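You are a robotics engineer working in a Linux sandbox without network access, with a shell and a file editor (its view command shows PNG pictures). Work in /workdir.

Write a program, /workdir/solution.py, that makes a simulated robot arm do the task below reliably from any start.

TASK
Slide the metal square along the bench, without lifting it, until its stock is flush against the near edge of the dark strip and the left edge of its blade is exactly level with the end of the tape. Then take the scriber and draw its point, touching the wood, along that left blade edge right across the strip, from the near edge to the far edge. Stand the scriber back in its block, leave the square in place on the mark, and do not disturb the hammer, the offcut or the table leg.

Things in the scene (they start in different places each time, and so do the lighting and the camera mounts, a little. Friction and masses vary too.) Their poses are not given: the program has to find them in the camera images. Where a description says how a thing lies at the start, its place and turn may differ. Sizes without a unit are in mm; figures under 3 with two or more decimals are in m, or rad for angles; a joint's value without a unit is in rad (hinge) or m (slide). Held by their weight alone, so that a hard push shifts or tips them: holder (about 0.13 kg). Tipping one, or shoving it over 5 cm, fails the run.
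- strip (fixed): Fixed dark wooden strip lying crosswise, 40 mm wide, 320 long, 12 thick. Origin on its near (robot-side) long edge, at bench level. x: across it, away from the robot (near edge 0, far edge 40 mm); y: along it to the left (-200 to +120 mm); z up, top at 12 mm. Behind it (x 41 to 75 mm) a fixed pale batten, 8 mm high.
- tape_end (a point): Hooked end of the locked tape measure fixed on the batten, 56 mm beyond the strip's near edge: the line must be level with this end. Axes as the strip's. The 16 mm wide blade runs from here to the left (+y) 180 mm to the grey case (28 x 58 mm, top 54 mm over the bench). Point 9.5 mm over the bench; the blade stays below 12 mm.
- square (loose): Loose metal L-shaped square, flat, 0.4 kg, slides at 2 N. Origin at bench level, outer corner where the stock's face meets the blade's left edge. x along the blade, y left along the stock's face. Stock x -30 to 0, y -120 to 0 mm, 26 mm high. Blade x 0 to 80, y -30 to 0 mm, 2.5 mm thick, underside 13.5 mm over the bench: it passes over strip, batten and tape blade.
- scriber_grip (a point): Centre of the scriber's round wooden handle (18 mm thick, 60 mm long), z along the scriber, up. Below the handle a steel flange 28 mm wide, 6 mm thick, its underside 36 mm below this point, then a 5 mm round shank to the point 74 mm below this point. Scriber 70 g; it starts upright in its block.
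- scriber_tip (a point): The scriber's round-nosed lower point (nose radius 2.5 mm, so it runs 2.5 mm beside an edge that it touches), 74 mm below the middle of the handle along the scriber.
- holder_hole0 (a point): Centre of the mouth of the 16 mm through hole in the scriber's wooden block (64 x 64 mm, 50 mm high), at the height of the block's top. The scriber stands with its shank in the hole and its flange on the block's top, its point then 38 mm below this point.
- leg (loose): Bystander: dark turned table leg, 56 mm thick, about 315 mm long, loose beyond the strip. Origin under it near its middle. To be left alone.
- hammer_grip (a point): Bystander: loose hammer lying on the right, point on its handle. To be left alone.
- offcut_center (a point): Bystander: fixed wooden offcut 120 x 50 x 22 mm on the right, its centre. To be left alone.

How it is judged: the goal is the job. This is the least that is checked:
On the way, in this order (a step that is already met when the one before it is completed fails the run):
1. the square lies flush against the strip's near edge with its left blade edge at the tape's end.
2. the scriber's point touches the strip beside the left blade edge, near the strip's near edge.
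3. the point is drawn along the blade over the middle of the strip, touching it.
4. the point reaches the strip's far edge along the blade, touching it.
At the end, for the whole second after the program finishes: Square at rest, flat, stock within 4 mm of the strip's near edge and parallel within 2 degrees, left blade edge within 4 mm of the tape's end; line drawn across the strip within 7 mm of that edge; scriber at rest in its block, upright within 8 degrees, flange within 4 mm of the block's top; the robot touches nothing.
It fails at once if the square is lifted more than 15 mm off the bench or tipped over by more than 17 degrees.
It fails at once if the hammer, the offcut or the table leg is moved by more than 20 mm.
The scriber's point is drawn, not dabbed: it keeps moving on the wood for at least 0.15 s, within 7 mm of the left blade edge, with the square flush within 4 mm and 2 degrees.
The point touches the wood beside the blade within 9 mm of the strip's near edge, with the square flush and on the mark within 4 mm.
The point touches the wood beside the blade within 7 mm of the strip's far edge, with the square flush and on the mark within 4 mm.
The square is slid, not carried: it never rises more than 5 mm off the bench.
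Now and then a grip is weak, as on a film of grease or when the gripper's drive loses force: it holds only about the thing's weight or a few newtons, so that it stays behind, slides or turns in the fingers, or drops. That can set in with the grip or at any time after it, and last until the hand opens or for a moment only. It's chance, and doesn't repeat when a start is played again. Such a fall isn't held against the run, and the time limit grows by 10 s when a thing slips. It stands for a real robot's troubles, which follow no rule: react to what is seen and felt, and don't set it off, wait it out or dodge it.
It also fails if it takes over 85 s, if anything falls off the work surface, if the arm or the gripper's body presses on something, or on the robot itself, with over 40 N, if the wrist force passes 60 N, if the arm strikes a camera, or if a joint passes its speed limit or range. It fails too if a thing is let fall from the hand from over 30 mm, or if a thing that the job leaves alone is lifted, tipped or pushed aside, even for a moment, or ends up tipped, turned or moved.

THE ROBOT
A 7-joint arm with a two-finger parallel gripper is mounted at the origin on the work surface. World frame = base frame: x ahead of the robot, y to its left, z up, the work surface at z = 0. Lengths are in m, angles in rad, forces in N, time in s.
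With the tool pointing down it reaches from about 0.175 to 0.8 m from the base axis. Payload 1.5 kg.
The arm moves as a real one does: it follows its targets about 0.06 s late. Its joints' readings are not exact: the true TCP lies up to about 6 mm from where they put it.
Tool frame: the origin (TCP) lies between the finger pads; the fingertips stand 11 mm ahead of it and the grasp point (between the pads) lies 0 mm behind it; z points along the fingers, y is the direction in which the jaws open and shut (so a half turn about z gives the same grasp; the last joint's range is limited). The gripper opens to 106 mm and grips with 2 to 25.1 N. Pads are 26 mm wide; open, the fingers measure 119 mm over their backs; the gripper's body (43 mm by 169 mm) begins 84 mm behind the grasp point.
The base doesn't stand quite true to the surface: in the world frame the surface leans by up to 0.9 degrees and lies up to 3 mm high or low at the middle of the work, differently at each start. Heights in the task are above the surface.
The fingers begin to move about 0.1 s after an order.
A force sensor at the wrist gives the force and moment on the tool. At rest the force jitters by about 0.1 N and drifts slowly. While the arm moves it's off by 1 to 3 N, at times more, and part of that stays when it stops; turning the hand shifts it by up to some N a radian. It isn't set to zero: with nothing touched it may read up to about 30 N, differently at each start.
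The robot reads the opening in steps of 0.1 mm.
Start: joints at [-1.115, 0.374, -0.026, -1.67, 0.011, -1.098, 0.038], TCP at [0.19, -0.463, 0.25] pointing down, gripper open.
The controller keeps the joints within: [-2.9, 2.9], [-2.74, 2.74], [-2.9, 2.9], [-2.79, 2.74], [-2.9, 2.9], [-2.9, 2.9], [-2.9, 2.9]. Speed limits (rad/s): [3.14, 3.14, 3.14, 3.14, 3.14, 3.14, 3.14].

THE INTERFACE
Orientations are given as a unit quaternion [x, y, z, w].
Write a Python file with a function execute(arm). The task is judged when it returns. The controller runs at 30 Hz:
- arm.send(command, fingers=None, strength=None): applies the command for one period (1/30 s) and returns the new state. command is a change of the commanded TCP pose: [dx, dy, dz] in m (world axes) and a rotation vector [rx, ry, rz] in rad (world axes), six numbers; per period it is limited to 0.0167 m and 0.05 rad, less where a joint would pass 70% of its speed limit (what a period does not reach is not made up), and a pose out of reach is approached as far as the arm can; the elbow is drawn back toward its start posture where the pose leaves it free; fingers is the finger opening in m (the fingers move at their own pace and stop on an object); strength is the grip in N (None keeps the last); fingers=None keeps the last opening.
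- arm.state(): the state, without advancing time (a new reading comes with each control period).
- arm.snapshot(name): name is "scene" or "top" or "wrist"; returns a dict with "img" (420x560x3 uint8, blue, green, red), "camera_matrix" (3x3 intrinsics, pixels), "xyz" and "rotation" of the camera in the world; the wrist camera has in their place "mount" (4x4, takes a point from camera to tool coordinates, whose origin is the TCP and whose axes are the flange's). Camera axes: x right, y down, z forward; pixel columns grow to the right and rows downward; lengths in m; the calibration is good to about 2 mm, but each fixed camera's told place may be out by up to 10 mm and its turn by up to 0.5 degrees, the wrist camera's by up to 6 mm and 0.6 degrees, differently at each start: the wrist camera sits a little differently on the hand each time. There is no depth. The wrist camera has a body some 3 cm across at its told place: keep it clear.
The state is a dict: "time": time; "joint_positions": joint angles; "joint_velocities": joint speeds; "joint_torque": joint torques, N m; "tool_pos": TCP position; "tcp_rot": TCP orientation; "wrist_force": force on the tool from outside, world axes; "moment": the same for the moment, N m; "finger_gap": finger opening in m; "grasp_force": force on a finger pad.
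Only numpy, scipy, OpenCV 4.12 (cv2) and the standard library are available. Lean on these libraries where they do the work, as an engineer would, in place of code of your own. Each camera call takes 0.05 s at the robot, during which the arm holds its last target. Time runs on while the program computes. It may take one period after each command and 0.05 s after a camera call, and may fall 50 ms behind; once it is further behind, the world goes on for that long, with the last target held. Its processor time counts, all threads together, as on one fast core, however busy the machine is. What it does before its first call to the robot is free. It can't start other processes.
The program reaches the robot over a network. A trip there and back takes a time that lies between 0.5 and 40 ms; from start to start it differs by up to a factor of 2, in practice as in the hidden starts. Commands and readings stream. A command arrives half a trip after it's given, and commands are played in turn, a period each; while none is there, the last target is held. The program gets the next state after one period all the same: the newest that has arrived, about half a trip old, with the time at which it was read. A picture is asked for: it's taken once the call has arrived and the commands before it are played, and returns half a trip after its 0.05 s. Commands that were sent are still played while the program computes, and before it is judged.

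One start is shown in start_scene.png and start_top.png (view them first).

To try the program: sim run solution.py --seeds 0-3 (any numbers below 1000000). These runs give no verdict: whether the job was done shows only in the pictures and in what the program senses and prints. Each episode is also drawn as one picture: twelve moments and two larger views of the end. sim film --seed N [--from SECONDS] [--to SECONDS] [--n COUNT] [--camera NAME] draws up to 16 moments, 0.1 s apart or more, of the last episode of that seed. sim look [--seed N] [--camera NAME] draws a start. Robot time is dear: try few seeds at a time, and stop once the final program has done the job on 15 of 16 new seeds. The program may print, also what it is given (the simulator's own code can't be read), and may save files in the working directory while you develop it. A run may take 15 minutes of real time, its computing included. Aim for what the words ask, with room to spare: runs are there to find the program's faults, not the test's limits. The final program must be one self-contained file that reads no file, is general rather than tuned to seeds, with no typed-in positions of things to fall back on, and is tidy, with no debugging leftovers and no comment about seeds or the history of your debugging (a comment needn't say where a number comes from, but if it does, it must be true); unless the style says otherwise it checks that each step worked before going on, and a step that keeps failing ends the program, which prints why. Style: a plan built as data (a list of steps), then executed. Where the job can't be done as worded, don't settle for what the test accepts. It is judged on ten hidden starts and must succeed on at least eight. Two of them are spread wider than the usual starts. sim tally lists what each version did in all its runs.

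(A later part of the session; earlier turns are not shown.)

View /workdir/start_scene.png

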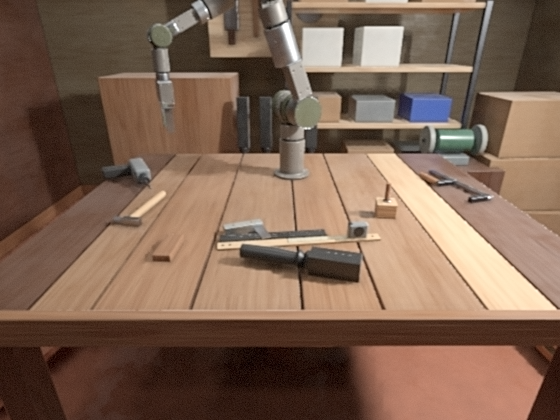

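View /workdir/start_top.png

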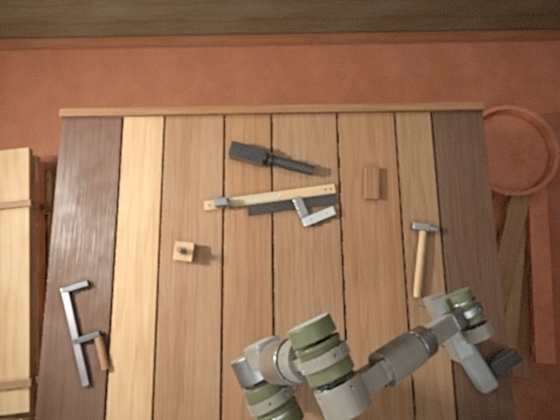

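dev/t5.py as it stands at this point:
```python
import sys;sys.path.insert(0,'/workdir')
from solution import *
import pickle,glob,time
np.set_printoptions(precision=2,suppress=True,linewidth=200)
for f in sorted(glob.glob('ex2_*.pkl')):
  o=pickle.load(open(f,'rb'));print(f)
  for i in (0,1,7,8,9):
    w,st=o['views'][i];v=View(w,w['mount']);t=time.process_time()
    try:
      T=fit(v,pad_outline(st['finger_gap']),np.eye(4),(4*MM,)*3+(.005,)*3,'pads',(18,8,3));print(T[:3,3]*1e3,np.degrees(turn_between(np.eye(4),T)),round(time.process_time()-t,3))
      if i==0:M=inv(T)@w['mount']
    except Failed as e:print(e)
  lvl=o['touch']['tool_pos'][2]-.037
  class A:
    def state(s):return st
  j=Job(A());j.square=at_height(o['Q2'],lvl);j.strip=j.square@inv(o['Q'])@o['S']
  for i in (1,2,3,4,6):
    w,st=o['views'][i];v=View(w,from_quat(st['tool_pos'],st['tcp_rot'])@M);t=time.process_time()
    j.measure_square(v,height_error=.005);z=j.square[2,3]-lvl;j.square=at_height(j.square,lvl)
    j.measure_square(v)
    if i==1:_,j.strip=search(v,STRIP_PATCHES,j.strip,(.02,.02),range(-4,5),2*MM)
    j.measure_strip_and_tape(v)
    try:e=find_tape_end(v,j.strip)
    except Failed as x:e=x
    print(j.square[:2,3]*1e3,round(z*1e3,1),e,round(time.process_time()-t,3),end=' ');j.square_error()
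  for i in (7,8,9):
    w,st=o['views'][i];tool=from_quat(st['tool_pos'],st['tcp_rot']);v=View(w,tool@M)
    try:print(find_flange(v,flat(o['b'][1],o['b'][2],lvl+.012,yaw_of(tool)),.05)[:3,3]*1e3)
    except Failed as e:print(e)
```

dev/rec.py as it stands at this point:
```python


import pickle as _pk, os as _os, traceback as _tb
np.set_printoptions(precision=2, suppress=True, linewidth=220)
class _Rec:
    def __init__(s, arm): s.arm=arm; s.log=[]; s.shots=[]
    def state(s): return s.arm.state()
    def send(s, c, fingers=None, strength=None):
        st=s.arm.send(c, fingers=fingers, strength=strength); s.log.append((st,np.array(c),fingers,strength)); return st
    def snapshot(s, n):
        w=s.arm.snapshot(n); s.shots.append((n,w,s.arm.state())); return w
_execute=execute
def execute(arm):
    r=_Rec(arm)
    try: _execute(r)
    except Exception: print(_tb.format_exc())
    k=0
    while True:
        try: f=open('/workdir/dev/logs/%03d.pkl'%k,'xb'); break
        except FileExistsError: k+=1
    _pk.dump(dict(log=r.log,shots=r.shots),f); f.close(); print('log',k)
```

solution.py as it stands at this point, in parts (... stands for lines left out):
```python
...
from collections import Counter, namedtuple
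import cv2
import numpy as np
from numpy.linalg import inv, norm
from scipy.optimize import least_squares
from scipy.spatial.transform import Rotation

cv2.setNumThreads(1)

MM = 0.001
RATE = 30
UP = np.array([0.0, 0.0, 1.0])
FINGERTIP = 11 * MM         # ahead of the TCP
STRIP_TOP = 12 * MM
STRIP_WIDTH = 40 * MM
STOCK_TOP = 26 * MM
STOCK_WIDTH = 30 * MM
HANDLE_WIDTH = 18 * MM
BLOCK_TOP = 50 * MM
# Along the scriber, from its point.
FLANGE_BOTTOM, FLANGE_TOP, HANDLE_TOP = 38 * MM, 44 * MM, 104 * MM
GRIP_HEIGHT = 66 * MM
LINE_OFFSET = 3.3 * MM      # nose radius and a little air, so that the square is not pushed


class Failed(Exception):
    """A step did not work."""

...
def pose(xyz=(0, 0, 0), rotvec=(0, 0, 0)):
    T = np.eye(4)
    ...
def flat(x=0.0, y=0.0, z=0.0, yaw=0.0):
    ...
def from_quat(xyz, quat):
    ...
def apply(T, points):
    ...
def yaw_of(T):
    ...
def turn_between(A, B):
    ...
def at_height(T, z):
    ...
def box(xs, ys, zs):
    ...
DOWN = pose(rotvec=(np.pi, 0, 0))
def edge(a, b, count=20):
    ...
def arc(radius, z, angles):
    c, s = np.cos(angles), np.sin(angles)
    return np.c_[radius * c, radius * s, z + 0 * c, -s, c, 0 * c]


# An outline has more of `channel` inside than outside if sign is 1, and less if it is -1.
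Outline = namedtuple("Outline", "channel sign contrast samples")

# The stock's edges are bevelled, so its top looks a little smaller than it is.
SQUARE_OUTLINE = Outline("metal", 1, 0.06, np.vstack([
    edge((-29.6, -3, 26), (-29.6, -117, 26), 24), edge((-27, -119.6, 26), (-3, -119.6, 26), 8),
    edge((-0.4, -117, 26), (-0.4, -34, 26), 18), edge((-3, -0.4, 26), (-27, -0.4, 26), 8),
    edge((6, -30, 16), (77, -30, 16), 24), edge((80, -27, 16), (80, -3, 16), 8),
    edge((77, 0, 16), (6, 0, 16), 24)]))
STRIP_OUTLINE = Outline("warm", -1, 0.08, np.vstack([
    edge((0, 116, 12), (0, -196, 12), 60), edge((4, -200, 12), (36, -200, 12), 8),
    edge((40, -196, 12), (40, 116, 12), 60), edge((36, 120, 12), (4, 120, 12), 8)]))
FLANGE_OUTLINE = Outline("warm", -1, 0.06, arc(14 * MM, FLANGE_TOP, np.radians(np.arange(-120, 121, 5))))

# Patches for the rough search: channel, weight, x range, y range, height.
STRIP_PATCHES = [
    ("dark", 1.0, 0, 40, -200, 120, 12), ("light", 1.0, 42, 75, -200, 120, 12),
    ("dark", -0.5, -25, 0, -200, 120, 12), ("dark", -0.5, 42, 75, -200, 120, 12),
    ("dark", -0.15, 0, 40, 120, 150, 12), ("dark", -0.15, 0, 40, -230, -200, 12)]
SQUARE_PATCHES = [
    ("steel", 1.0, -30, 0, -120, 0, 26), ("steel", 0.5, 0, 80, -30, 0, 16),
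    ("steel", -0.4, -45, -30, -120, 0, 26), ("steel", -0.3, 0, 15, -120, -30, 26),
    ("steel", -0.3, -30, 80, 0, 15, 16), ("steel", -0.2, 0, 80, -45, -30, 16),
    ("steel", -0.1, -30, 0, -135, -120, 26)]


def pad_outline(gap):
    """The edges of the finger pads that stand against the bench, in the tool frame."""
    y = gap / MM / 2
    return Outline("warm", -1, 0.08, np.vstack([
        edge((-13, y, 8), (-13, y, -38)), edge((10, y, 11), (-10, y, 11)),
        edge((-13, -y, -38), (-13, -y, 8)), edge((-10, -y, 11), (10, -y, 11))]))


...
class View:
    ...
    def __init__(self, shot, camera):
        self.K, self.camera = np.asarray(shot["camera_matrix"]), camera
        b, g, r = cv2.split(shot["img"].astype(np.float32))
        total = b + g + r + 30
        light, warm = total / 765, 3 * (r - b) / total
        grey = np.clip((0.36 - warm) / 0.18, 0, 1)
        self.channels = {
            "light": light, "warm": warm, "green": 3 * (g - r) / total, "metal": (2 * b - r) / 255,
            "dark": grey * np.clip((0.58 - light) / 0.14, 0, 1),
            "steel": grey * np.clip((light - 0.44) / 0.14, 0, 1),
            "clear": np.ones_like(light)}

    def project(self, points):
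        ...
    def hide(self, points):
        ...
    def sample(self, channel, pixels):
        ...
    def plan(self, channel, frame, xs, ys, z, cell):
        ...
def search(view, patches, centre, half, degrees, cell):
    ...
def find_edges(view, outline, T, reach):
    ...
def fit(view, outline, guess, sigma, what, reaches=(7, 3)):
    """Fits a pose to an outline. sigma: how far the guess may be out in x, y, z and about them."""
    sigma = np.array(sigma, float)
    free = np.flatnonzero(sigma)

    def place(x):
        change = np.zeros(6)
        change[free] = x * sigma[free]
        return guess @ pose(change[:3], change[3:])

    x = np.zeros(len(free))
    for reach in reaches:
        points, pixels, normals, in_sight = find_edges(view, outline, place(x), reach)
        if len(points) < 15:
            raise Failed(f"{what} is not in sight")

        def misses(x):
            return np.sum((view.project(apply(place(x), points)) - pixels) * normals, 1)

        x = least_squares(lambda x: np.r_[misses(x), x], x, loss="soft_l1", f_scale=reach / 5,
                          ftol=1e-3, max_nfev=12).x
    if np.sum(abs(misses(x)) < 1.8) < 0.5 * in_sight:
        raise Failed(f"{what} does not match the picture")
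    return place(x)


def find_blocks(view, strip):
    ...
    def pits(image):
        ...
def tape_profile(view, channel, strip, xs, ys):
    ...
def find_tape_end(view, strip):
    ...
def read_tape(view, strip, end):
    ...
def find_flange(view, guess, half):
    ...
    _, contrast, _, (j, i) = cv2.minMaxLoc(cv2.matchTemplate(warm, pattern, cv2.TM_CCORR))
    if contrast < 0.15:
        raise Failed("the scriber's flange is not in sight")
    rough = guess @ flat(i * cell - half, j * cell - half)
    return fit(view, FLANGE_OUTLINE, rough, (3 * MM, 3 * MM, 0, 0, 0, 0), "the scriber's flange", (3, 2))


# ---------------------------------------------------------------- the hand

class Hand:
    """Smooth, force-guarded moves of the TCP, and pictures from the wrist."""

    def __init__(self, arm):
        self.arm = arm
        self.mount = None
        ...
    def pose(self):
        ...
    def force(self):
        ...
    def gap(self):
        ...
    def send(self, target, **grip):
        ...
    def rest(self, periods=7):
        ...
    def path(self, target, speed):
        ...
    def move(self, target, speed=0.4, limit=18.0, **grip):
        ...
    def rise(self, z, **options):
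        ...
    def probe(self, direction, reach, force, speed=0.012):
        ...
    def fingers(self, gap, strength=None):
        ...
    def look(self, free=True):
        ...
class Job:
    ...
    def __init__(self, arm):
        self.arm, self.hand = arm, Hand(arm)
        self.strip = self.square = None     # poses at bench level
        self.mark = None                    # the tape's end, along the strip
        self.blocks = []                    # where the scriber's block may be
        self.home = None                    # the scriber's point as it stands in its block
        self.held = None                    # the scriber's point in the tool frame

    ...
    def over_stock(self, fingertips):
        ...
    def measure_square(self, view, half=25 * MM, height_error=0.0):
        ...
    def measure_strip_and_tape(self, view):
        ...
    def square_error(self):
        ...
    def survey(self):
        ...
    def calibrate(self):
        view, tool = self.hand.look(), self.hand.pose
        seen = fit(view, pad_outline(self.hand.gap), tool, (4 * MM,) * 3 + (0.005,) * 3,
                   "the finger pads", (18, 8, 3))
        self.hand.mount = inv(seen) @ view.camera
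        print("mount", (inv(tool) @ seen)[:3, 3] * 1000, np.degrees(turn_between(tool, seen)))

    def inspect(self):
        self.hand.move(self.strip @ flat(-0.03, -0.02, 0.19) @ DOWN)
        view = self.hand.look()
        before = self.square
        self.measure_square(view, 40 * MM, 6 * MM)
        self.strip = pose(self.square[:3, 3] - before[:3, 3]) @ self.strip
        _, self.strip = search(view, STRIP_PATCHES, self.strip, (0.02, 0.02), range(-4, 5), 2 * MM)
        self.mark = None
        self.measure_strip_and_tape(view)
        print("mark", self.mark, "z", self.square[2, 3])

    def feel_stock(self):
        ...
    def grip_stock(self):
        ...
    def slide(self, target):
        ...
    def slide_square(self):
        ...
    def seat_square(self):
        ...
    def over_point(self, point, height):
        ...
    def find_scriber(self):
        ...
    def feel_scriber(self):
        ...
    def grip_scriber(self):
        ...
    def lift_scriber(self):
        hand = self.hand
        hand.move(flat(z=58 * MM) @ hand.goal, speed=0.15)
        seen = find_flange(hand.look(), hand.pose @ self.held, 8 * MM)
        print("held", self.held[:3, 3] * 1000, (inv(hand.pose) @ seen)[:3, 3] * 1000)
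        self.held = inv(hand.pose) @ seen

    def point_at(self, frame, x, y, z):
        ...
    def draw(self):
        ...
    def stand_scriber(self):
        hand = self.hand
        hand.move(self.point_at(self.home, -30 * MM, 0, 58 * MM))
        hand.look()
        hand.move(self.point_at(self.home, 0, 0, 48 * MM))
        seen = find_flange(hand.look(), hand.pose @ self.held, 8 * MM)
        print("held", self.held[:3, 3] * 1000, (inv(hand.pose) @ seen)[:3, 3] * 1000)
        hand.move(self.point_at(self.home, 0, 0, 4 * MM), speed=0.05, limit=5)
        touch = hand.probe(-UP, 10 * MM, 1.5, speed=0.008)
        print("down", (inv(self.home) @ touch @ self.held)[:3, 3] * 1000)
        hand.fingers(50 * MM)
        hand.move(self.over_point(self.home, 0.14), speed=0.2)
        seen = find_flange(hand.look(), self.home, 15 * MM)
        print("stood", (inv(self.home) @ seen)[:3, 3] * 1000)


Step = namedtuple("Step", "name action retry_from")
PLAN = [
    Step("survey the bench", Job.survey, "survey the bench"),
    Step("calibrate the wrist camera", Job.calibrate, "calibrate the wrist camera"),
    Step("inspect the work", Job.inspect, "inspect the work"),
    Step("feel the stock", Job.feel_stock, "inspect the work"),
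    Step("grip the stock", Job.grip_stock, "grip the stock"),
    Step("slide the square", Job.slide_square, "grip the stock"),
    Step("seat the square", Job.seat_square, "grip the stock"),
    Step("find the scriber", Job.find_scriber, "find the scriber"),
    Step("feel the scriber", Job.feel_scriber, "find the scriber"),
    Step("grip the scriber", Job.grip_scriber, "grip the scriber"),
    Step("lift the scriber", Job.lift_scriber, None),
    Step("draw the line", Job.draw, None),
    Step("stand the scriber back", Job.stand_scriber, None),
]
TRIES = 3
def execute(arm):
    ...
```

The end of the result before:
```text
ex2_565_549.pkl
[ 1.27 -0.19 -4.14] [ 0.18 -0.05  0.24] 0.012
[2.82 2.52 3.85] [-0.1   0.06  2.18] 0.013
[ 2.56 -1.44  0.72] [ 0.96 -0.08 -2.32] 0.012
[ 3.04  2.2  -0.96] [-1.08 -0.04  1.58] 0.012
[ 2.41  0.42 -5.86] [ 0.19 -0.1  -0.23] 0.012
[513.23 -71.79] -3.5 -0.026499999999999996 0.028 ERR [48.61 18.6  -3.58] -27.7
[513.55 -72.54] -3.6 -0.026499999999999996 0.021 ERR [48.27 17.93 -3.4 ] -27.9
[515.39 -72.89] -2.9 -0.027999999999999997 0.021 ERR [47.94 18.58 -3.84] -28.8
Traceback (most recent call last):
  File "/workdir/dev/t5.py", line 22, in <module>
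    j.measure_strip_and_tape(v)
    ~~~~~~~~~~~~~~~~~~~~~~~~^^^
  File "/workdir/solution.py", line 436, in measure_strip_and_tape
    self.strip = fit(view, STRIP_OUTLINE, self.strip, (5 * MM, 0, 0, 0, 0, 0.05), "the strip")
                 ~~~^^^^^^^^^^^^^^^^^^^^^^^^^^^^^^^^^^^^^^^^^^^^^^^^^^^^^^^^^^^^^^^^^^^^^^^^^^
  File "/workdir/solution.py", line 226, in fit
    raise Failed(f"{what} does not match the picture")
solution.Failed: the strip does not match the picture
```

```bash
cd /workdir/dev; cat > t6.py <<'E'
import sys;sys.path.insert(0,'/workdir')
from solution import *
import pickle,glob,time
rows=[]
for f in sorted(glob.glob('ex2_*.pkl')):
  o=pickle.load(open(f,'rb'))
  for i in (0,7):
    w,st=o['views'][i];v=View(w,w['mount'])
    b,g,r=cv2.split(w['img'].astype(np.float32))
    c=lambda m:cv2.cvtColor(np.clip(m,0,255).astype(np.uint8),8)
    ims=[w['img'],c(v.channels['warm']*250+50),c(v.channels['green']*500+200),c((r-g)*4+60)]
    rows.append(cv2.resize(cv2.hconcat([np.hstack([m[250:395,120:200],m[250:395,385:470]]) for m in ims]),None,fx=2.4,fy=2.4))
cv2.imwrite('/tmp/z.png',cv2.vconcat(rows))
E
python3 t6.py
```

View /tmp/z.png

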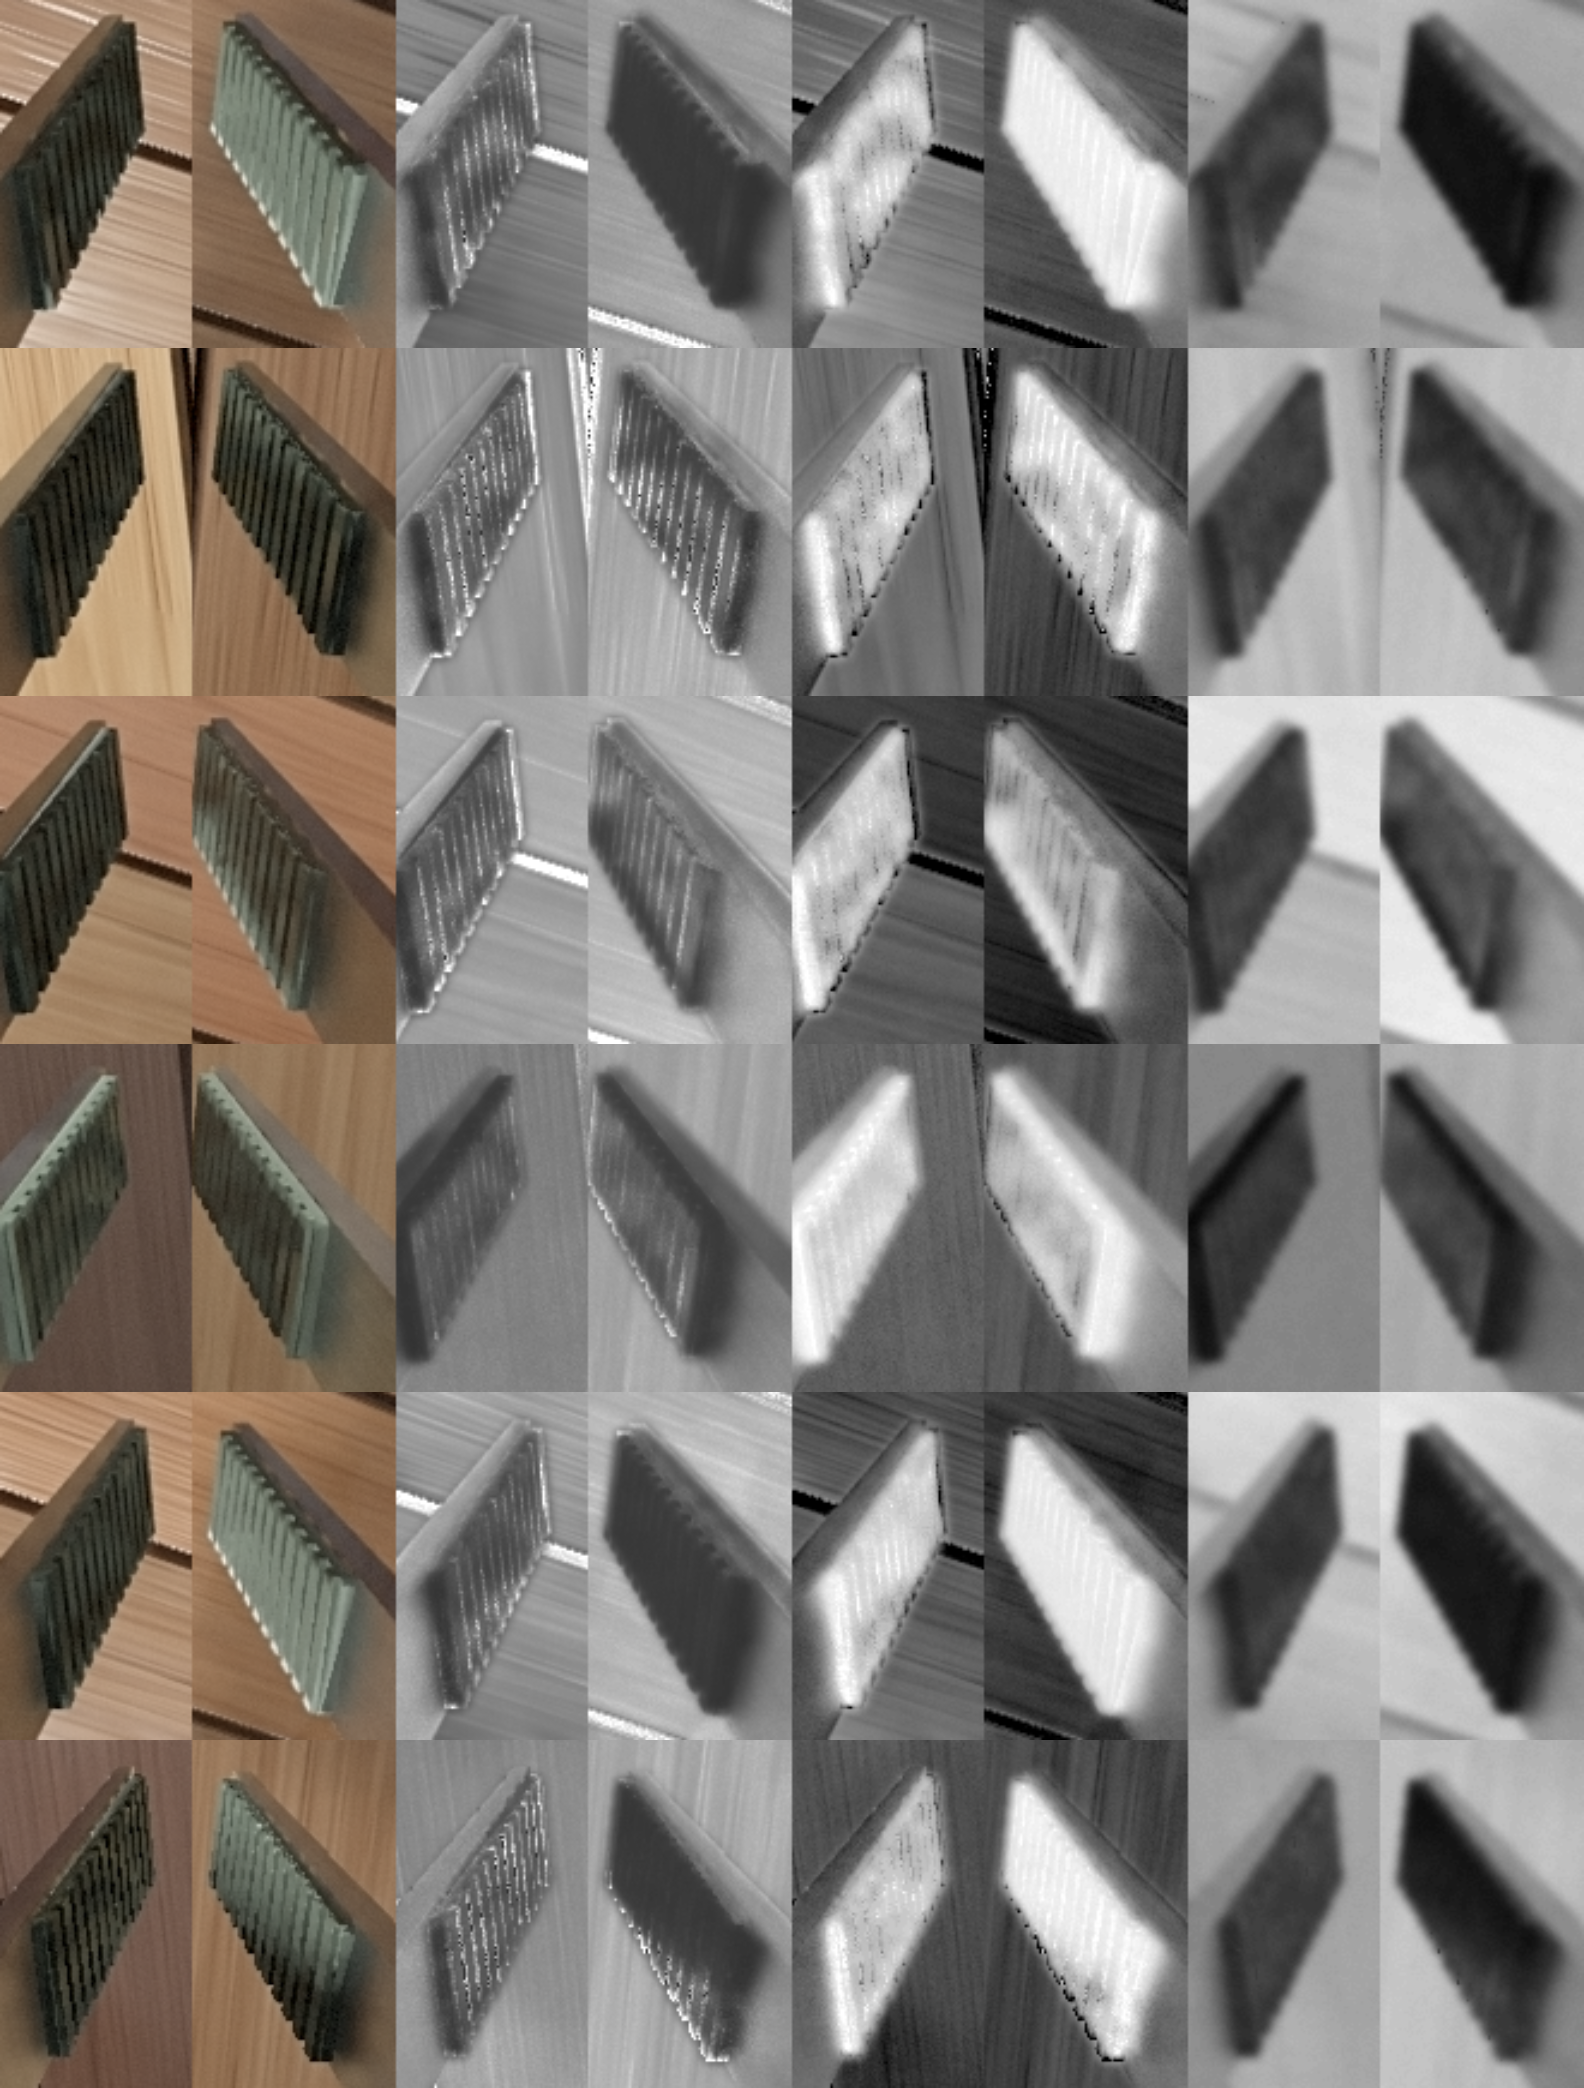

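```bash
cd /workdir; python3 - <<'E'
s=open('solution.py').read()
s=s.replace('STRIP_OUTLINE = Outline("warm", -1, 0.08','STRIP_OUTLINE = Outline("orange", -1, 0.03')
s=s.replace('FLANGE_OUTLINE = Outline("warm", -1, 0.06','FLANGE_OUTLINE = Outline("orange", -1, 0.03')
s=s.replace('return Outline("warm", -1, 0.08','return Outline("red", -1, 0.02')
s=s.replace('''"light": light, "warm": warm, "green": 3 * (g - r) / total, "metal": (2 * b - r) / 255,''','''"light": light, "warm": warm, "green": 3 * (g - r) / total,
            "red": (r - g) / 255, "orange": (r - b) / 255, "metal": (2 * b - r) / 255,''')
s=s.replace("    if np.sum(abs(misses(x)) < 1.8)","    if DBG: print(what, np.sum(abs(misses(x)) < 1.8), in_sight, np.median(abs(misses(x))).round(2))\n    if np.sum(abs(misses(x)) < 1.8)").replace("MM = 0.001\n","MM = 0.001\nDBG = False\n")
open('solution.py','w').write(s)
E
cd dev; sed -i 's/^import pickle,glob,time/import pickle,glob,time,solution;solution.DBG=len(sys.argv)>1/' t5.py; python3 t5.py 1
```

```text
ex2_565_549.pkl
pads 78 80 0.12
[ 0.21  0.49 -2.73] [ 0.21 -0.2  -0.06] 0.014
pads 80 80 0.17
[ 0.47  0.2  -1.77] [ 0.29 -0.11 -0.62] 0.011
pads 77 80 0.33
[ 0.34 -1.81  5.23] [ 0.97 -0.17 -2.84] 0.014
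pads 79 80 0.17
[ 0.6   0.62 -2.63] [ 0.23 -0.12 -0.05] 0.013
pads 80 80 0.14
[ 0.59  0.59 -2.91] [ 0.26 -0.12 -0.12] 0.011
the square 114 114 0.29
the square 114 114 0.31
the strip 126 127 0.16
[514.74 -71.22] -2.0 -0.025999999999999995 0.029 ERR [49.54 18.55 -3.62] -27.3
the square 114 114 0.41
the square 111 114 0.46
the strip 112 117 0.19
[514.83 -71.77] -2.0 -0.026499999999999996 0.024 ERR [49.37 17.92 -3.51] -27.3
the square 112 114 0.34
the square 111 114 0.39
the strip 79 93 0.29
[515.18 -71.76] -1.5 -0.026999999999999996 0.024 ERR [49.26 18.09 -3.62] -27.6
the square 114 114 0.4
the square 106 114 0.36
the strip 80 96 0.52
[515.23 -71.98] -1.7 -0.027499999999999997 0.022 ERR [49.25 18.15 -3.59] -27.8
the square 97 114 0.26
the square 97 114 0.36
the strip 71 77 0.5
[515.27 -72.35] -1.2 -0.027499999999999997 0.024 ERR [48.74 17.67 -3.2 ] -27.9
the scriber's flange 48 49 0.1
[548.53 318.49   5.27]
the scriber's flange 49 49 0.22
[548.62 318.4    5.27]
the scriber's flange 49 49 0.27
[549.11 318.37   5.27]
ex2_577_531.pkl
pads 80 80 0.1
[-2.4  -3.67 -1.32] [ 0.19 -0.05 -0.12] 0.012
pads 79 80 0.16
[-2.35 -3.57 -1.28] [ 0.2  -0.07 -0.07] 0.011
pads 80 80 0.17
[-2.3  -3.63 -1.48] [ 0.19 -0.08 -0.27] 0.011
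pads 80 80 0.23
[-2.3  -3.67 -1.46] [ 0.14 -0.09 -0.25] 0.011
pads 80 80 0.13
[-2.31 -3.56 -1.09] [ 0.25 -0.04 -0.04] 0.011
the square 114 114 0.19
the square 114 114 0.31
the strip 107 122 0.33
[543.93  89.53] -3.3 -0.026499999999999996 0.028 ERR [29.85 -3.47  8.99] -28.5
the square 114 114 0.25
the square 99 114 0.37
the strip 92 112 0.13
[544.27  89.44] -3.5 -0.027499999999999997 0.024 ERR [29.42 -3.52  9.1 ] -28.7
the square 114 114 0.27
the square 109 114 0.38
the strip 48 94 0.16
[544.55  89.62] -2.9 -0.027499999999999997 0.021 ERR [28.57 -3.89  9.21] -28.2
the square 114 114 0.25
the square 98 114 0.56
the strip 33 86 0.1
Traceback (most recent call last):
  File "/workdir/dev/t5.py", line 22, in <module>
    j.measure_strip_and_tape(v)
    ~~~~~~~~~~~~~~~~~~~~~~~~^^^
  File "/workdir/solution.py", line 439, in measure_strip_and_tape
    self.strip = fit(view, STRIP_OUTLINE, self.strip, (5 * MM, 0, 0, 0, 0, 0.05), "the strip")
                 ~~~^^^^^^^^^^^^^^^^^^^^^^^^^^^^^^^^^^^^^^^^^^^^^^^^^^^^^^^^^^^^^^^^^^^^^^^^^^
  File "/workdir/solution.py", line 229, in fit
    raise Failed(f"{what} does not match the picture")
solution.Failed: the strip does not match the picture
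```

```bash
cd /workdir; python3 - <<'E'
s=open('solution.py').read()
s=s.replace('''FLANGE_OUTLINE =''','''FAR_EDGE_OUTLINE = Outline("orange", -1, 0.03, edge((40, -196, 12), (40, 116, 12), 100))
FLANGE_OUTLINE =''',1)
s=s.replace('''        self.strip = fit(view, STRIP_OUTLINE, self.strip, (5 * MM, 0, 0, 0, 0, 0.05), "the strip")
''','''        self.strip = fit(view, FAR_EDGE_OUTLINE, self.strip, (5 * MM, 0, 0, 0, 0, 0), "the strip")
''')
s=s.replace('''        self.mark = None
        self.measure_strip_and_tape(view)''','''        self.strip = fit(view, STRIP_OUTLINE, self.strip, (5 * MM, 5 * MM, 0, 0, 0, 0.05), "the strip")
        self.mark = None
        self.measure_strip_and_tape(view)''')
s=s.replace("(0.005,) * 3","(0.002,) * 3")
open('solution.py','w').write(s)
E
cd dev; sed -i 's/(.005,)\*3/(.002,)*3/; s/range(-4,5),2\*MM)/range(-4,5),2*MM);j.strip=fit(v,STRIP_OUTLINE,j.strip,(.005,.005,0,0,0,.05),"strip")/' t5.py; python3 t5.py
```

```text
ex2_565_549.pkl
[ 0.27  0.49 -2.74] [ 0.16 -0.03 -0.06] 0.011
[ 0.52  0.22 -1.76] [ 0.29 -0.02 -0.53] 0.011
[ 0.4  -1.76  5.21] [ 1.01 -0.02 -2.7 ] 0.014
[ 0.63  0.61 -2.65] [ 0.17 -0.02 -0.06] 0.012
[ 0.62  0.6  -2.89] [ 0.23 -0.02 -0.08] 0.01
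[514.06 -71.04] -2.1 -0.026499999999999996 0.034 ERR [49.5  18.55 -3.61] -27.8
[514.56 -71.73] -2.2 -0.026999999999999996 0.023 ERR [49.25 18.18 -3.63] -28.2
[515.1  -72.07] -1.6 -0.027999999999999997 0.02 ERR [49.07 18.45 -3.8 ] -28.8
[515.19 -72.16] -1.8 -0.028499999999999998 0.024 ERR [48.95 18.53 -3.79] -29.0
[515.28 -72.42] -1.4 -0.028499999999999998 0.022 ERR [48.45 18.44 -3.62] -29.1
[547.96 318.64   5.27]
[548.26 318.5    5.27]
[548.98 317.98   5.27]
ex2_577_531.pkl
[-2.39 -3.66 -1.32] [ 0.16 -0.01 -0.08] 0.011
[-2.34 -3.57 -1.3 ] [ 0.15 -0.01 -0.06] 0.012
[-2.29 -3.61 -1.5 ] [ 0.19 -0.01 -0.2 ] 0.011
[-2.27 -3.63 -1.5 ] [ 0.13 -0.01 -0.17] 0.011
[-2.32 -3.56 -1.06] [ 0.2  -0.   -0.04] 0.011
[543.73  89.61] -3.4 -0.025999999999999995 0.032 ERR [30.08 -3.46  8.99] -27.7
[544.15  89.45] -3.6 -0.026999999999999996 0.024 ERR [29.45 -3.39  9.04] -28.0
[544.48  89.54] -2.9 -0.026999999999999996 0.023 ERR [28.65 -3.69  9.1 ] -27.7
[544.44  89.34] -3.3 -0.027499999999999997 0.021 ERR [28.24 -3.51  9.07] -28.1
[544.65  89.31] -3.5 -0.027999999999999997 0.021 ERR [27.92 -3.36  8.93] -28.3
[532.6  466.32   9.13]
[533.76 465.96   9.13]
[533.52 466.49   9.13]
ex2_585_501.pkl
[-4.64  1.22  0.53] [-0.21 -0.01  0.22] 0.013
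[-4.49  1.26  0.54] [-0.24 -0.    0.12] 0.01
[-4.57  1.27  0.63] [-0.23  0.    0.07] 0.01
[-4.45  1.3   0.58] [-0.22 -0.01  0.13] 0.011
[-4.48  1.26  0.5 ] [-0.25  0.01  0.11] 0.01
[519.52 -58.1 ] -2.8 0.0035000000000000022 0.031 ERR [ 46.1  -36.68   2.07] 3.1
[519.56 -58.19] -2.5 0.004000000000000003 0.023 ERR [ 45.55 -36.56   2.21] 2.9
[519.76 -58.03] -2.1 0.0035000000000000022 0.02 ERR [ 45.3  -36.51   2.06] 3.0
[519.78 -58.16] -2.2 0.0035000000000000022 0.023 ERR [ 45.17 -36.49   2.08] 2.9
[519.79 -58.53] -1.8 0.003000000000000002 0.024 ERR [ 44.32 -36.63   2.35] 2.7
[489.08 471.33   7.32]
[489.22 471.66   7.32]
[490.02 470.81   7.32]
```

```bash
cd /workdir; cat > dev/go.sh <<'E'
cd /workdir; cat solution.py dev/rec.py > dev/run.py; sim run dev/run.py --seeds $1
E
bash dev/go.sh 0-1
```

```text
seed 0: ran (21.02 s)
  peaks (forces smoothed over 0.04 s; joint_speed as a share of its limit): {'wrist_N': 7.87, 'joint_speed': 0.59}
  printed:
      0.0 s  survey the bench: done
    mount [-3.34  2.25 -2.  ] [ 0.21 -0.46  0.07]
      0.4 s  calibrate the wrist camera: done
    mark 0.020421348812557746 z -0.0028709430483879962
      2.6 s  inspect the work: done
    level -0.0006054025983488372 -0.003141148082690483
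      6.1 s  feel the stock: done
      8.1 s  grip the stock: done
    ERR [18.86 -3.73 10.6 ] 19.1
    ERR [ 2.43 -0.14  0.04] 19.1
      9.2 s  slide the square: done
    ERR [-1.32 -0.28 -0.12] 19.0
     11.6 s  seat the square: done
     14.3 s  find the scriber: done
    scriber z 0.014286518363510373 0.011506930845483064
     15.9 s  feel the scriber: done
     18.8 s  grip the scriber: done
     19.7 s  lift the scriber: the scriber's flange is not in sight
    Giving up: could not lift the scriber.
    log 0
seed 1: ran (22.57 s, 0.06 s of it while the program computed)
  peaks (forces smoothed over 0.04 s; joint_speed as a share of its limit): {'wrist_N': 8.1, 'joint_speed': 0.56}
  printed:
      0.0 s  survey the bench: done
    mount [-2.35 -3.67 -1.4 ] [ 0.07 -0.12  0.07]
      0.4 s  calibrate the wrist camera: done
    mark -0.02809858244079654 z -0.005974633530682853
      3.3 s  inspect the work: done
    level -0.002656993400408047 -0.0061900496704304035
      6.7 s  feel the stock: done
      8.7 s  grip the stock: done
    ERR [27.35 -3.23  9.21] -29.1
    ERR [ 2.67  0.58 -0.17] -29.2
    ERR [2.64 0.18 0.07] -29.3
     10.3 s  slide the square: done
    ERR [-1.52  0.1   0.11] -29.3
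     12.9 s  seat the square: done
     15.6 s  find the scriber: done
    scriber z 0.007798888437224066 0.00905324912536147
     17.5 s  feel the scriber: done
     20.4 s  grip the scriber: done
     21.3 s  lift the scriber: the scriber's flange is not in sight
    Giving up: could not lift the scriber.
    log 1
seed 0 drawn, picture: /workdir/pics/film_6_0.png
seed 1 drawn, picture: /workdir/pics/film_6_1.png
2 run
```

```bash
cd /workdir/dev; cat > show.py <<'E'
import pickle,cv2,sys,numpy as np
# show.py log:first:last ...
ims=[]
for a in sys.argv[1:]:
    k,i,j=(a.split(':')+['',''])[:3]
    o=pickle.load(open('/workdir/dev/logs/%03d.pkl'%int(k),'rb'))
    for n,(nm,w,st) in list(enumerate(o['shots']))[int(i) if i else None:int(j) if j else None]:
        im=w['img'].copy();cv2.putText(im,'%s:%d t=%.1f gap %.1f F %.1f'%(k,n,st['time'],st['finger_gap']*1e3,st['grasp_force']),(5,15),0,.5,(0,255,255),1);ims.append(im)
c=3 if len(ims)<=12 else 4
while len(ims)%c:ims.append(ims[0]*0)
cv2.imwrite('/tmp/z.png',cv2.vconcat([cv2.hconcat(ims[i:i+c]) for i in range(0,len(ims),c)]))
E
python3 show.py 0:-7 1:-5
```

View /tmp/z.png

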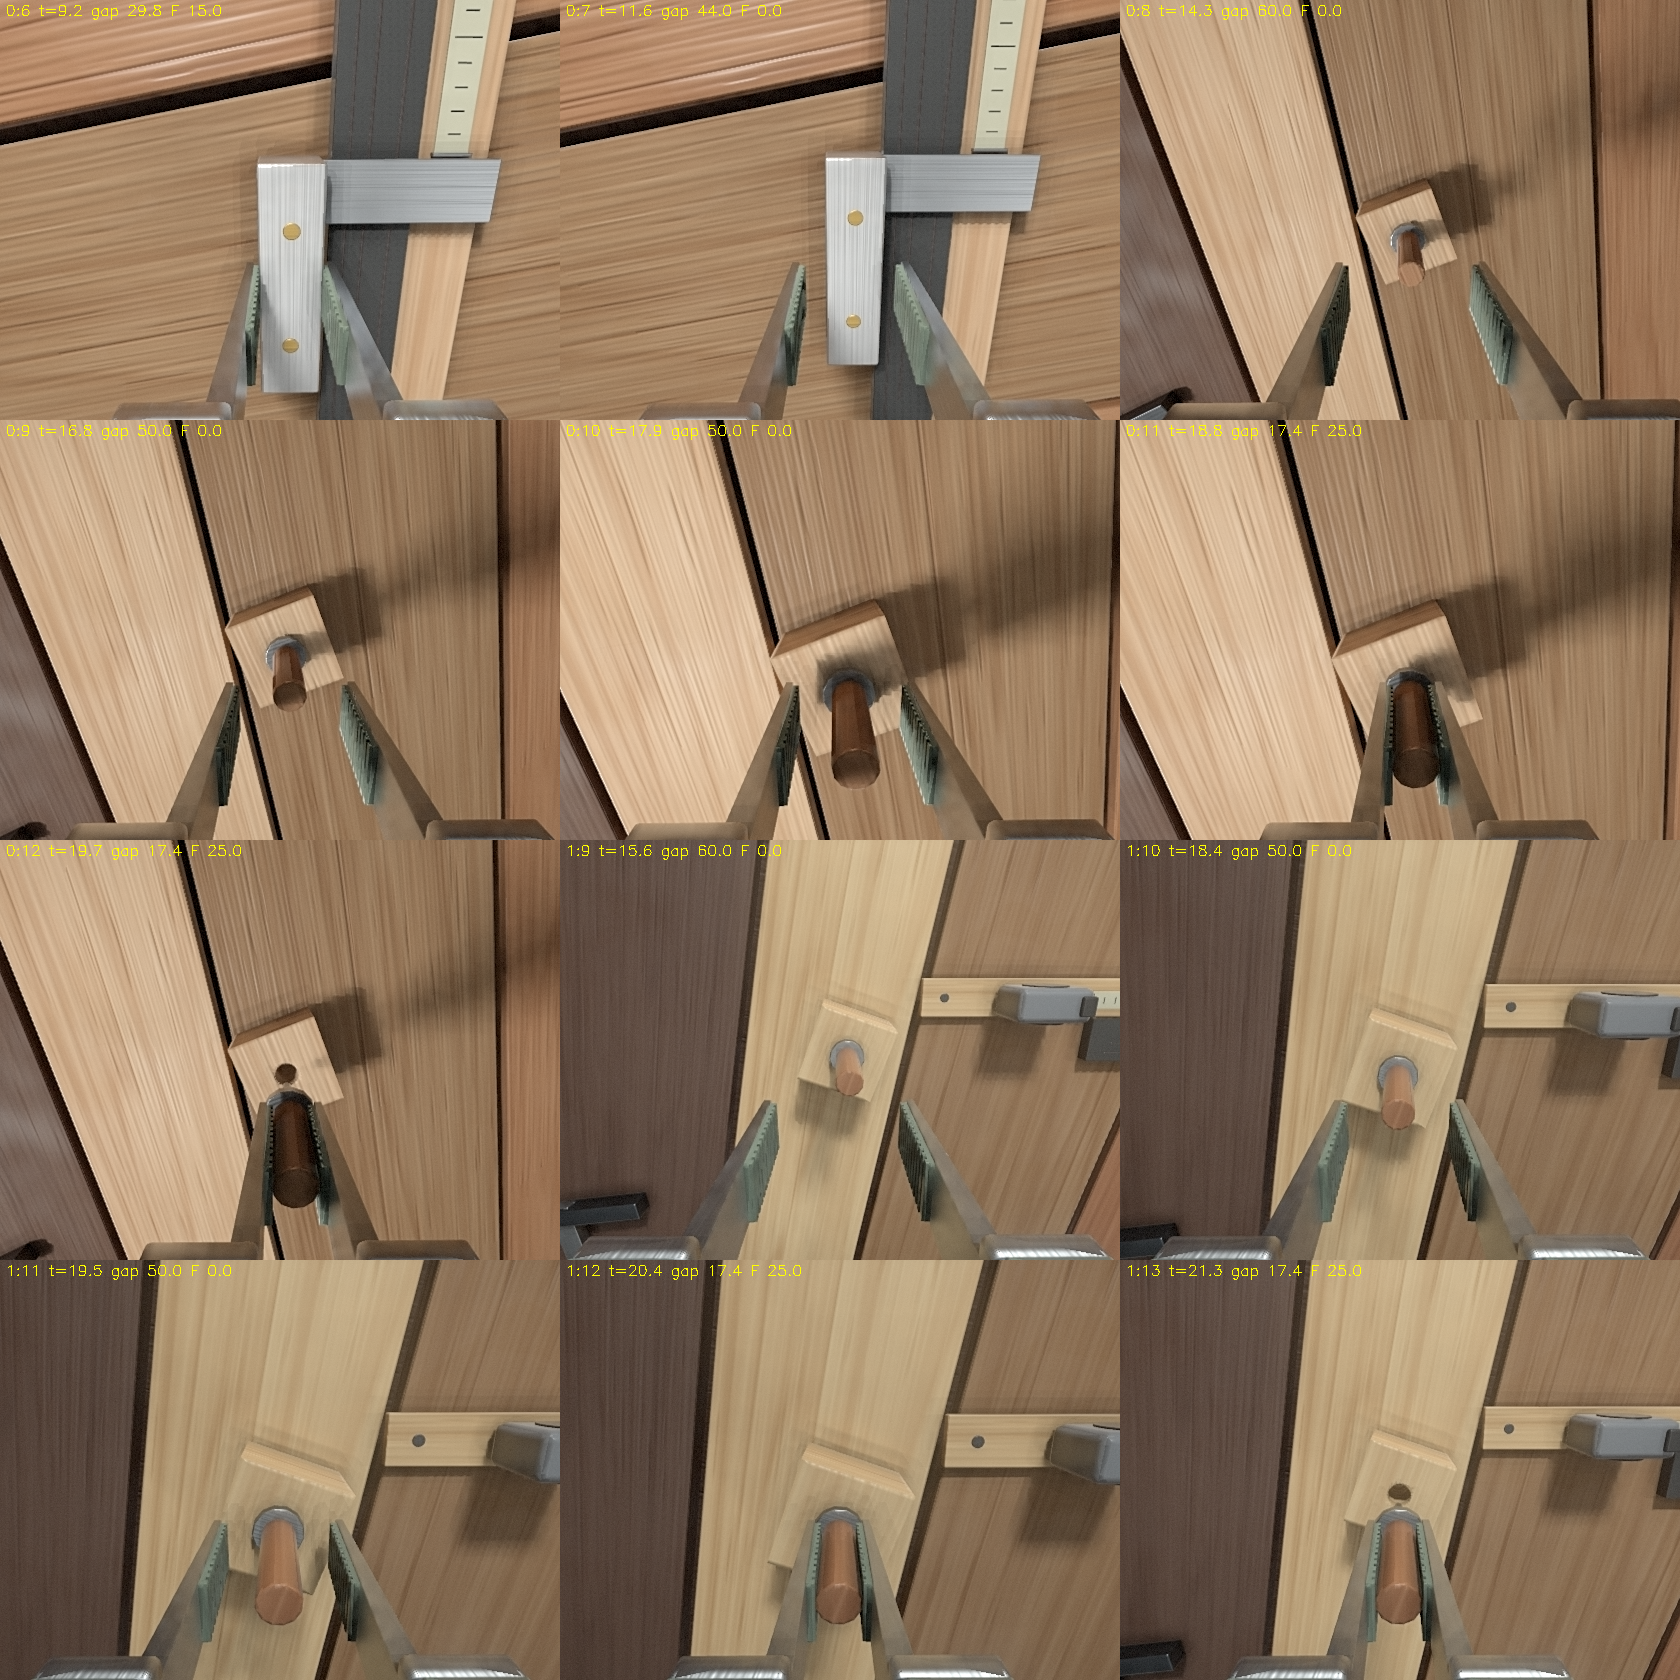

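```bash
cd /workdir; python3 - <<'E'
s=open('solution.py').read()
s=s.replace('''        edge((-13, y, 8), (-13, y, -38)), edge((10, y, 11), (-10, y, 11)),
        edge((-13, -y, -38), (-13, -y, 8)), edge((-10, -y, 11), (10, -y, 11))]))''','''        edge((-13, y, 6), (-13, y, -38)), edge((10, y, PAD_END), (-10, y, PAD_END)),
        edge((-13, -y, -38), (-13, -y, 6)), edge((-10, -y, PAD_END), (10, -y, PAD_END))]))''')
s=s.replace('''def pad_outline''','''PAD_END = 8.3               # mm ahead of the TCP at which the pads' faces appear to end


def pad_outline''').replace("26)]\n\n\nPAD_END","26)]\nPAD_END")
s=s.replace("GRIP_HEIGHT = 66","GRIP_HEIGHT = 70")
s=s.replace('''# ---------------------------------------------------------------- the hand
''','''def rim_step(view, channel, poses, radius, z, degrees, width):
    """For each pose, how a channel rises from inside to outside at points of a round rim."""
    inner, outer = (arc(radius + d, z, np.radians(degrees))[:, :3] for d in (-width, width))
    inner, outer = (view.sample(channel, view.project(rim @ poses[:, :3, :3].mT + poses[:, None, :3, 3]))
                    for rim in (inner, outer))
    return outer - inner


def find_slip(view, point):
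    """How far the held scriber has slid down and turned between the pads, and its point's pose now."""
    slides, turns = (a.ravel() for a in np.meshgrid(np.arange(-18, 36) * MM, np.radians(np.arange(-24, 25))))
    poses = np.tile(np.eye(4), (len(slides), 1, 1))
    poses[:, :3, :3] = Rotation.from_rotvec(np.outer(turns, (0, 1, 0))).as_matrix()
    pivot = GRIP_HEIGHT + 10 * MM
    poses[:, :3, 3] = pivot * UP - poses[:, :3, 2] * (pivot + slides)[:, None]
    poses = point @ poses
    flange = rim_step(view, "metal", poses, 14 * MM, FLANGE_TOP, np.arange(-45, 46, 9), 1.2 * MM)
    flange = rim_step(view, "orange", poses, 14 * MM, FLANGE_TOP, np.arange(-45, 46, 9), 1.2 * MM)
    handle = rim_step(view, "light", poses, 9 * MM, HANDLE_TOP, np.arange(0, 360, 15), 0.5 * MM)
    score = flange.mean(1) + 1.5 * np.minimum(abs(handle), 0.1).mean(1) - 0.02 * abs(turns)
    best = np.argmax(score)
    if DBG: print(flange.mean(1)[best], np.minimum(abs(handle), 0.1).mean(1)[best])
    return slides[best], turns[best], poses[best]


# ---------------------------------------------------------------- the hand
''')
s=s.replace('''        seen = find_flange(hand.look(), hand.pose @ self.held, 8 * MM)
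        print("held", self.held[:3, 3] * 1000, (inv(hand.pose) @ seen)[:3, 3] * 1000)
        self.held = inv(hand.pose) @ seen
''','''        print("slip", find_slip(hand.look(), hand.pose @ self.held)[:2])
''')
s=s.replace('''        seen = find_flange(hand.look(), hand.pose @ self.held, 8 * MM)
        print("held", self.held[:3, 3] * 1000, (inv(hand.pose) @ seen)[:3, 3] * 1000)
''','''        print("slip", find_slip(hand.look(), hand.pose @ self.held)[:2])
''')
open('solution.py','w').write(s)
E
python3 -c "import numpy;print(numpy.__version__)"; bash dev/go.sh 2-5
```

```text
2.3.5
seed 2: ran (42.29 s)
  peaks (forces smoothed over 0.04 s; joint_speed as a share of its limit): {'wrist_N': 8.97, 'joint_speed': 0.54}
  printed:
      0.0 s  survey the bench: done
    mount [-4.68  1.25  3.2 ] [-0.06  0.15 -0.28]
      0.4 s  calibrate the wrist camera: done
    mark 0.0017150010432756021 z -0.00434251208550973
      2.8 s  inspect the work: done
    level -0.004384335758794145 -0.0037692791287556758
      6.4 s  feel the stock: done
      8.3 s  grip the stock: done
    ERR [ 46.03 -37.15   1.91] 1.9
    ERR [2.61 1.46 0.03] 1.0
    ERR [ 1.9   0.57 -0.02] 0.5
    ERR [ 1.85 -1.45 -0.05] 1.0
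    ERR [ 2.12 -1.05  0.02] 1.1
     11.8 s  slide the square: the square does not settle on the mark
     13.9 s  grip the stock: done
    ERR [ 3.32  1.25 -0.05] 1.0
    ERR [2.03 0.7  0.1 ] 0.5
    ERR [ 1.49 -0.87 -0.02] 1.0
    ERR [ 1.33 -1.14 -0.08] 1.0
    ERR [ 1.61 -0.47  0.01] 1.2
     16.2 s  slide the square: done
    ERR [ 0.3  -0.38 -0.15] 1.0
     18.5 s  seat the square: done
     21.6 s  find the scriber: done
    scriber z 0.012351469861643441 0.006509837686525903
     23.0 s  feel the scriber: done
     25.8 s  grip the scriber: done
    slip (np.float64(0.001), np.float64(0.017453292519943295))
     26.7 s  lift the scriber: done
    ERR [ 1.23 -0.37 -0.15] 0.7
    touch [2.62 1.09 1.07]
    end [39.39  0.71  0.32]
    [[ 0.2 -0.  -0.4 -0.5 -0.7 -1.3 -1.5 -1.5 -1.  -0.6 -0.3 -0.3  0.2  0.1 -0.2 -0.2 -0.3 -0.   0.1 -0.4 -0.2 -0.4 -0.   0.6  0.6  0.5]
     [-0.5 -0.3 -0.1  0.1  0.4  0.2 -0.1 -0.2 -0.5 -0.1 -0.3 -0.5  0.1 -0.2  0.1 -0.2 -0.5 -0.3 -0.2 -0.3 -0.3 -0.1 -0.3 -0.3 -0.1 -0.2]
     [ 1.7  3.3  4.6  6.1  6.3  6.   5.2  4.9  3.9  2.8  1.9  1.6  1.1  1.1  0.9  1.1  1.3  1.2  1.4  1.5  1.9  2.   2.1  0.5  0.9  0.6]]
     34.3 s  draw the line: done
    slip (np.float64(0.001), np.float64(0.017453292519943295))
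    down [0.16 0.24 0.02]
    stood [0.75 0.06 0.  ]
     41.0 s  stand the scriber back: done
    log 5
seed 3: ran (35.41 s)
  peaks (forces smoothed over 0.04 s; joint_speed as a share of its limit): {'wrist_N': 8.64, 'joint_speed': 0.58}
  printed:
      0.0 s  survey the bench: done
    mount [0.24 0.51 0.06] [ 0.09 -0.14  0.04]
      0.4 s  calibrate the wrist camera: done
    mark -0.027526007549047264 z -0.0063038705363582925
      2.6 s  inspect the work: done
    level -0.006572710867340802 -0.00503105567227445
      6.2 s  feel the stock: done
      8.1 s  grip the stock: done
    ERR [50.06 18.46 -3.98] -29.3
    ERR [1.74 0.11 0.05] -29.3
      9.9 s  slide the square: done
    ERR [ 0.03  0.01 -0.12] -29.2
     12.2 s  seat the square: done
     14.9 s  find the scriber: done
    scriber z 0.007020596435965004 0.006394320117919711
     16.6 s  feel the scriber: done
     19.5 s  grip the scriber: done
    slip (np.float64(0.001), np.float64(0.0))
     20.4 s  lift the scriber: done
    ERR [ 0.95 -0.16  0.03] -29.2
    touch [ 2.6   0.54 -0.76]
    end [39.26  0.47 -1.14]
    [[ 0.  -0.1 -0.4 -0.6 -1.1 -1.2 -0.8 -1.1 -1.  -0.8 -0.6 -0.5 -0.3 -0.4 -0.5 -0.5 -0.3  0.  -0.2 -0.9 -0.4 -0.5 -0.2  0.4  0.1  0.2]
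     [ 0.   0.2  0.2  0.3  0.5  0.2 -0.1 -0.4 -0.2 -0.4 -0.4 -0.5 -0.3 -0.2 -0.  -0.  -0.1 -0.4 -0.2 -0.3 -0.2 -0.2 -0.4 -0.4 -0.2 -0.3]
     [ 1.8  2.8  3.9  5.2  5.4  5.   4.5  4.3  3.7  3.3  2.7  2.7  2.1  2.3  1.6  1.9  1.9  2.2  1.9  2.4  2.7  2.6  1.7  0.8  0.7  0.7]]
     28.0 s  draw the line: done
    slip (np.float64(0.001), np.float64(0.0))
    down [-0.03  0.59  0.01]
    stood [0.27 0.74 0.  ]
     34.1 s  stand the scriber back: done
    log 2
seed 4: ran (36.18 s)
  peaks (forces smoothed over 0.04 s; joint_speed as a share of its limit): {'wrist_N': 9.09, 'joint_speed': 0.59}
  printed:
      0.0 s  survey the bench: done
    mount [0.79 0.46 7.21] [ 0.08 -0.14  0.18]
      0.4 s  calibrate the wrist camera: done
    mark -0.03238301988249962 z 0.0011988654270330254
      2.7 s  inspect the work: done
    level 0.0011040269701420476 0.0009704959838523445
      6.4 s  feel the stock: done
      8.4 s  grip the stock: done
    ERR [30.34 34.74 14.03] -33.0
    ERR [ 2.23 -0.01 -0.  ] -33.3
      9.9 s  slide the square: done
    ERR [-0.9  -0.07  0.11] -33.2
     12.3 s  seat the square: done
     15.0 s  find the scriber: done
    scriber z 0.010386777351088186 0.013361483515505201
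     17.0 s  feel the scriber: done
     19.9 s  grip the scriber: done
    slip (np.float64(0.002), np.float64(0.017453292519943295))
     20.8 s  lift the scriber: done
    ERR [ 0.78 -0.24  0.21] -33.4
    touch [ 2.67  0.68 -1.86]
    end [39.68  0.76 -2.73]
    [[ 0.1 -0.4 -0.6 -0.6 -0.9 -1.6 -1.3 -1.  -0.8 -0.6 -0.4 -0.7 -0.6 -0.5 -0.2  0.  -0.3 -0.3 -0.4 -0.4 -0.3 -0.3 -0.5 -0.6 -0.1  0. ]
     [ 0.2  0.1  0.2  0.2  0.3  0.1  0.1 -0.1  0.1  0.1 -0.1  0.1 -0.  -0.1  0.1 -0.1  0.3  0.1  0.2  0.4  0.1  0.3 -0.2 -0.2  0.1 -0.2]
     [ 1.6  3.   3.9  5.4  5.8  5.7  4.9  4.3  3.   2.7  2.   1.2  1.2  1.   0.7  0.6  0.8  0.9  1.3  1.3  1.8  1.8  1.9  2.2  1.5  1.2]]
     28.6 s  draw the line: done
    slip (np.float64(0.002), np.float64(0.017453292519943295))
    down [-0.    0.42  0.  ]
    stood [-0.07  0.35  0.  ]
     34.9 s  stand the scriber back: done
    log 3
seed 5: ran (29.51 s)
  peaks (forces smoothed over 0.04 s; joint_speed as a share of its limit): {'wrist_N': 8.76, 'joint_speed': 0.6}
  printed:
      0.0 s  survey the bench: done
    mount [4.06 1.81 5.24] [-0.02  0.06 -0.08]
      0.4 s  calibrate the wrist camera: done
    mark -0.03257875184388399 z -0.004457441253777415
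      3.0 s  inspect the work: done
    level -0.003570496791145617 -0.0026604953558263837
      6.6 s  feel the stock: done
      8.6 s  grip the stock: done
    ERR [ 43.3  -63.91   4.88] -32.6
     10.8 s  slide the square: the square slipped in the fingers
     12.9 s  grip the stock: done
    ERR [ 4.61 -3.93 -0.02] -33.1
    ERR [ 1.81 -0.03  0.08] -32.2
     13.7 s  slide the square: done
    ERR [ 0.89 -0.19 -0.01] -33.0
     15.8 s  seat the square: done
     18.6 s  find the scriber: done
    scriber z 0.013529523933229218 0.006686898324032534
     19.8 s  feel the scriber: done
     22.7 s  grip the scriber: done
    slip (np.float64(0.027), np.float64(-0.12217304763960307))
     23.6 s  lift the scriber: done
    ERR [ 1.86 -0.46  0.21] -32.8
     28.2 s  draw the line: the point did not meet the strip
    Giving up: could not draw the line.
    log 4
seed 2 drawn, picture: /workdir/pics/film_10_2.png
seed 3 drawn, picture: /workdir/pics/film_10_3.png
seed 4 drawn, picture: /workdir/pics/film_10_4.png
seed 5 drawn, picture: /workdir/pics/film_10_5.png
4 run
```

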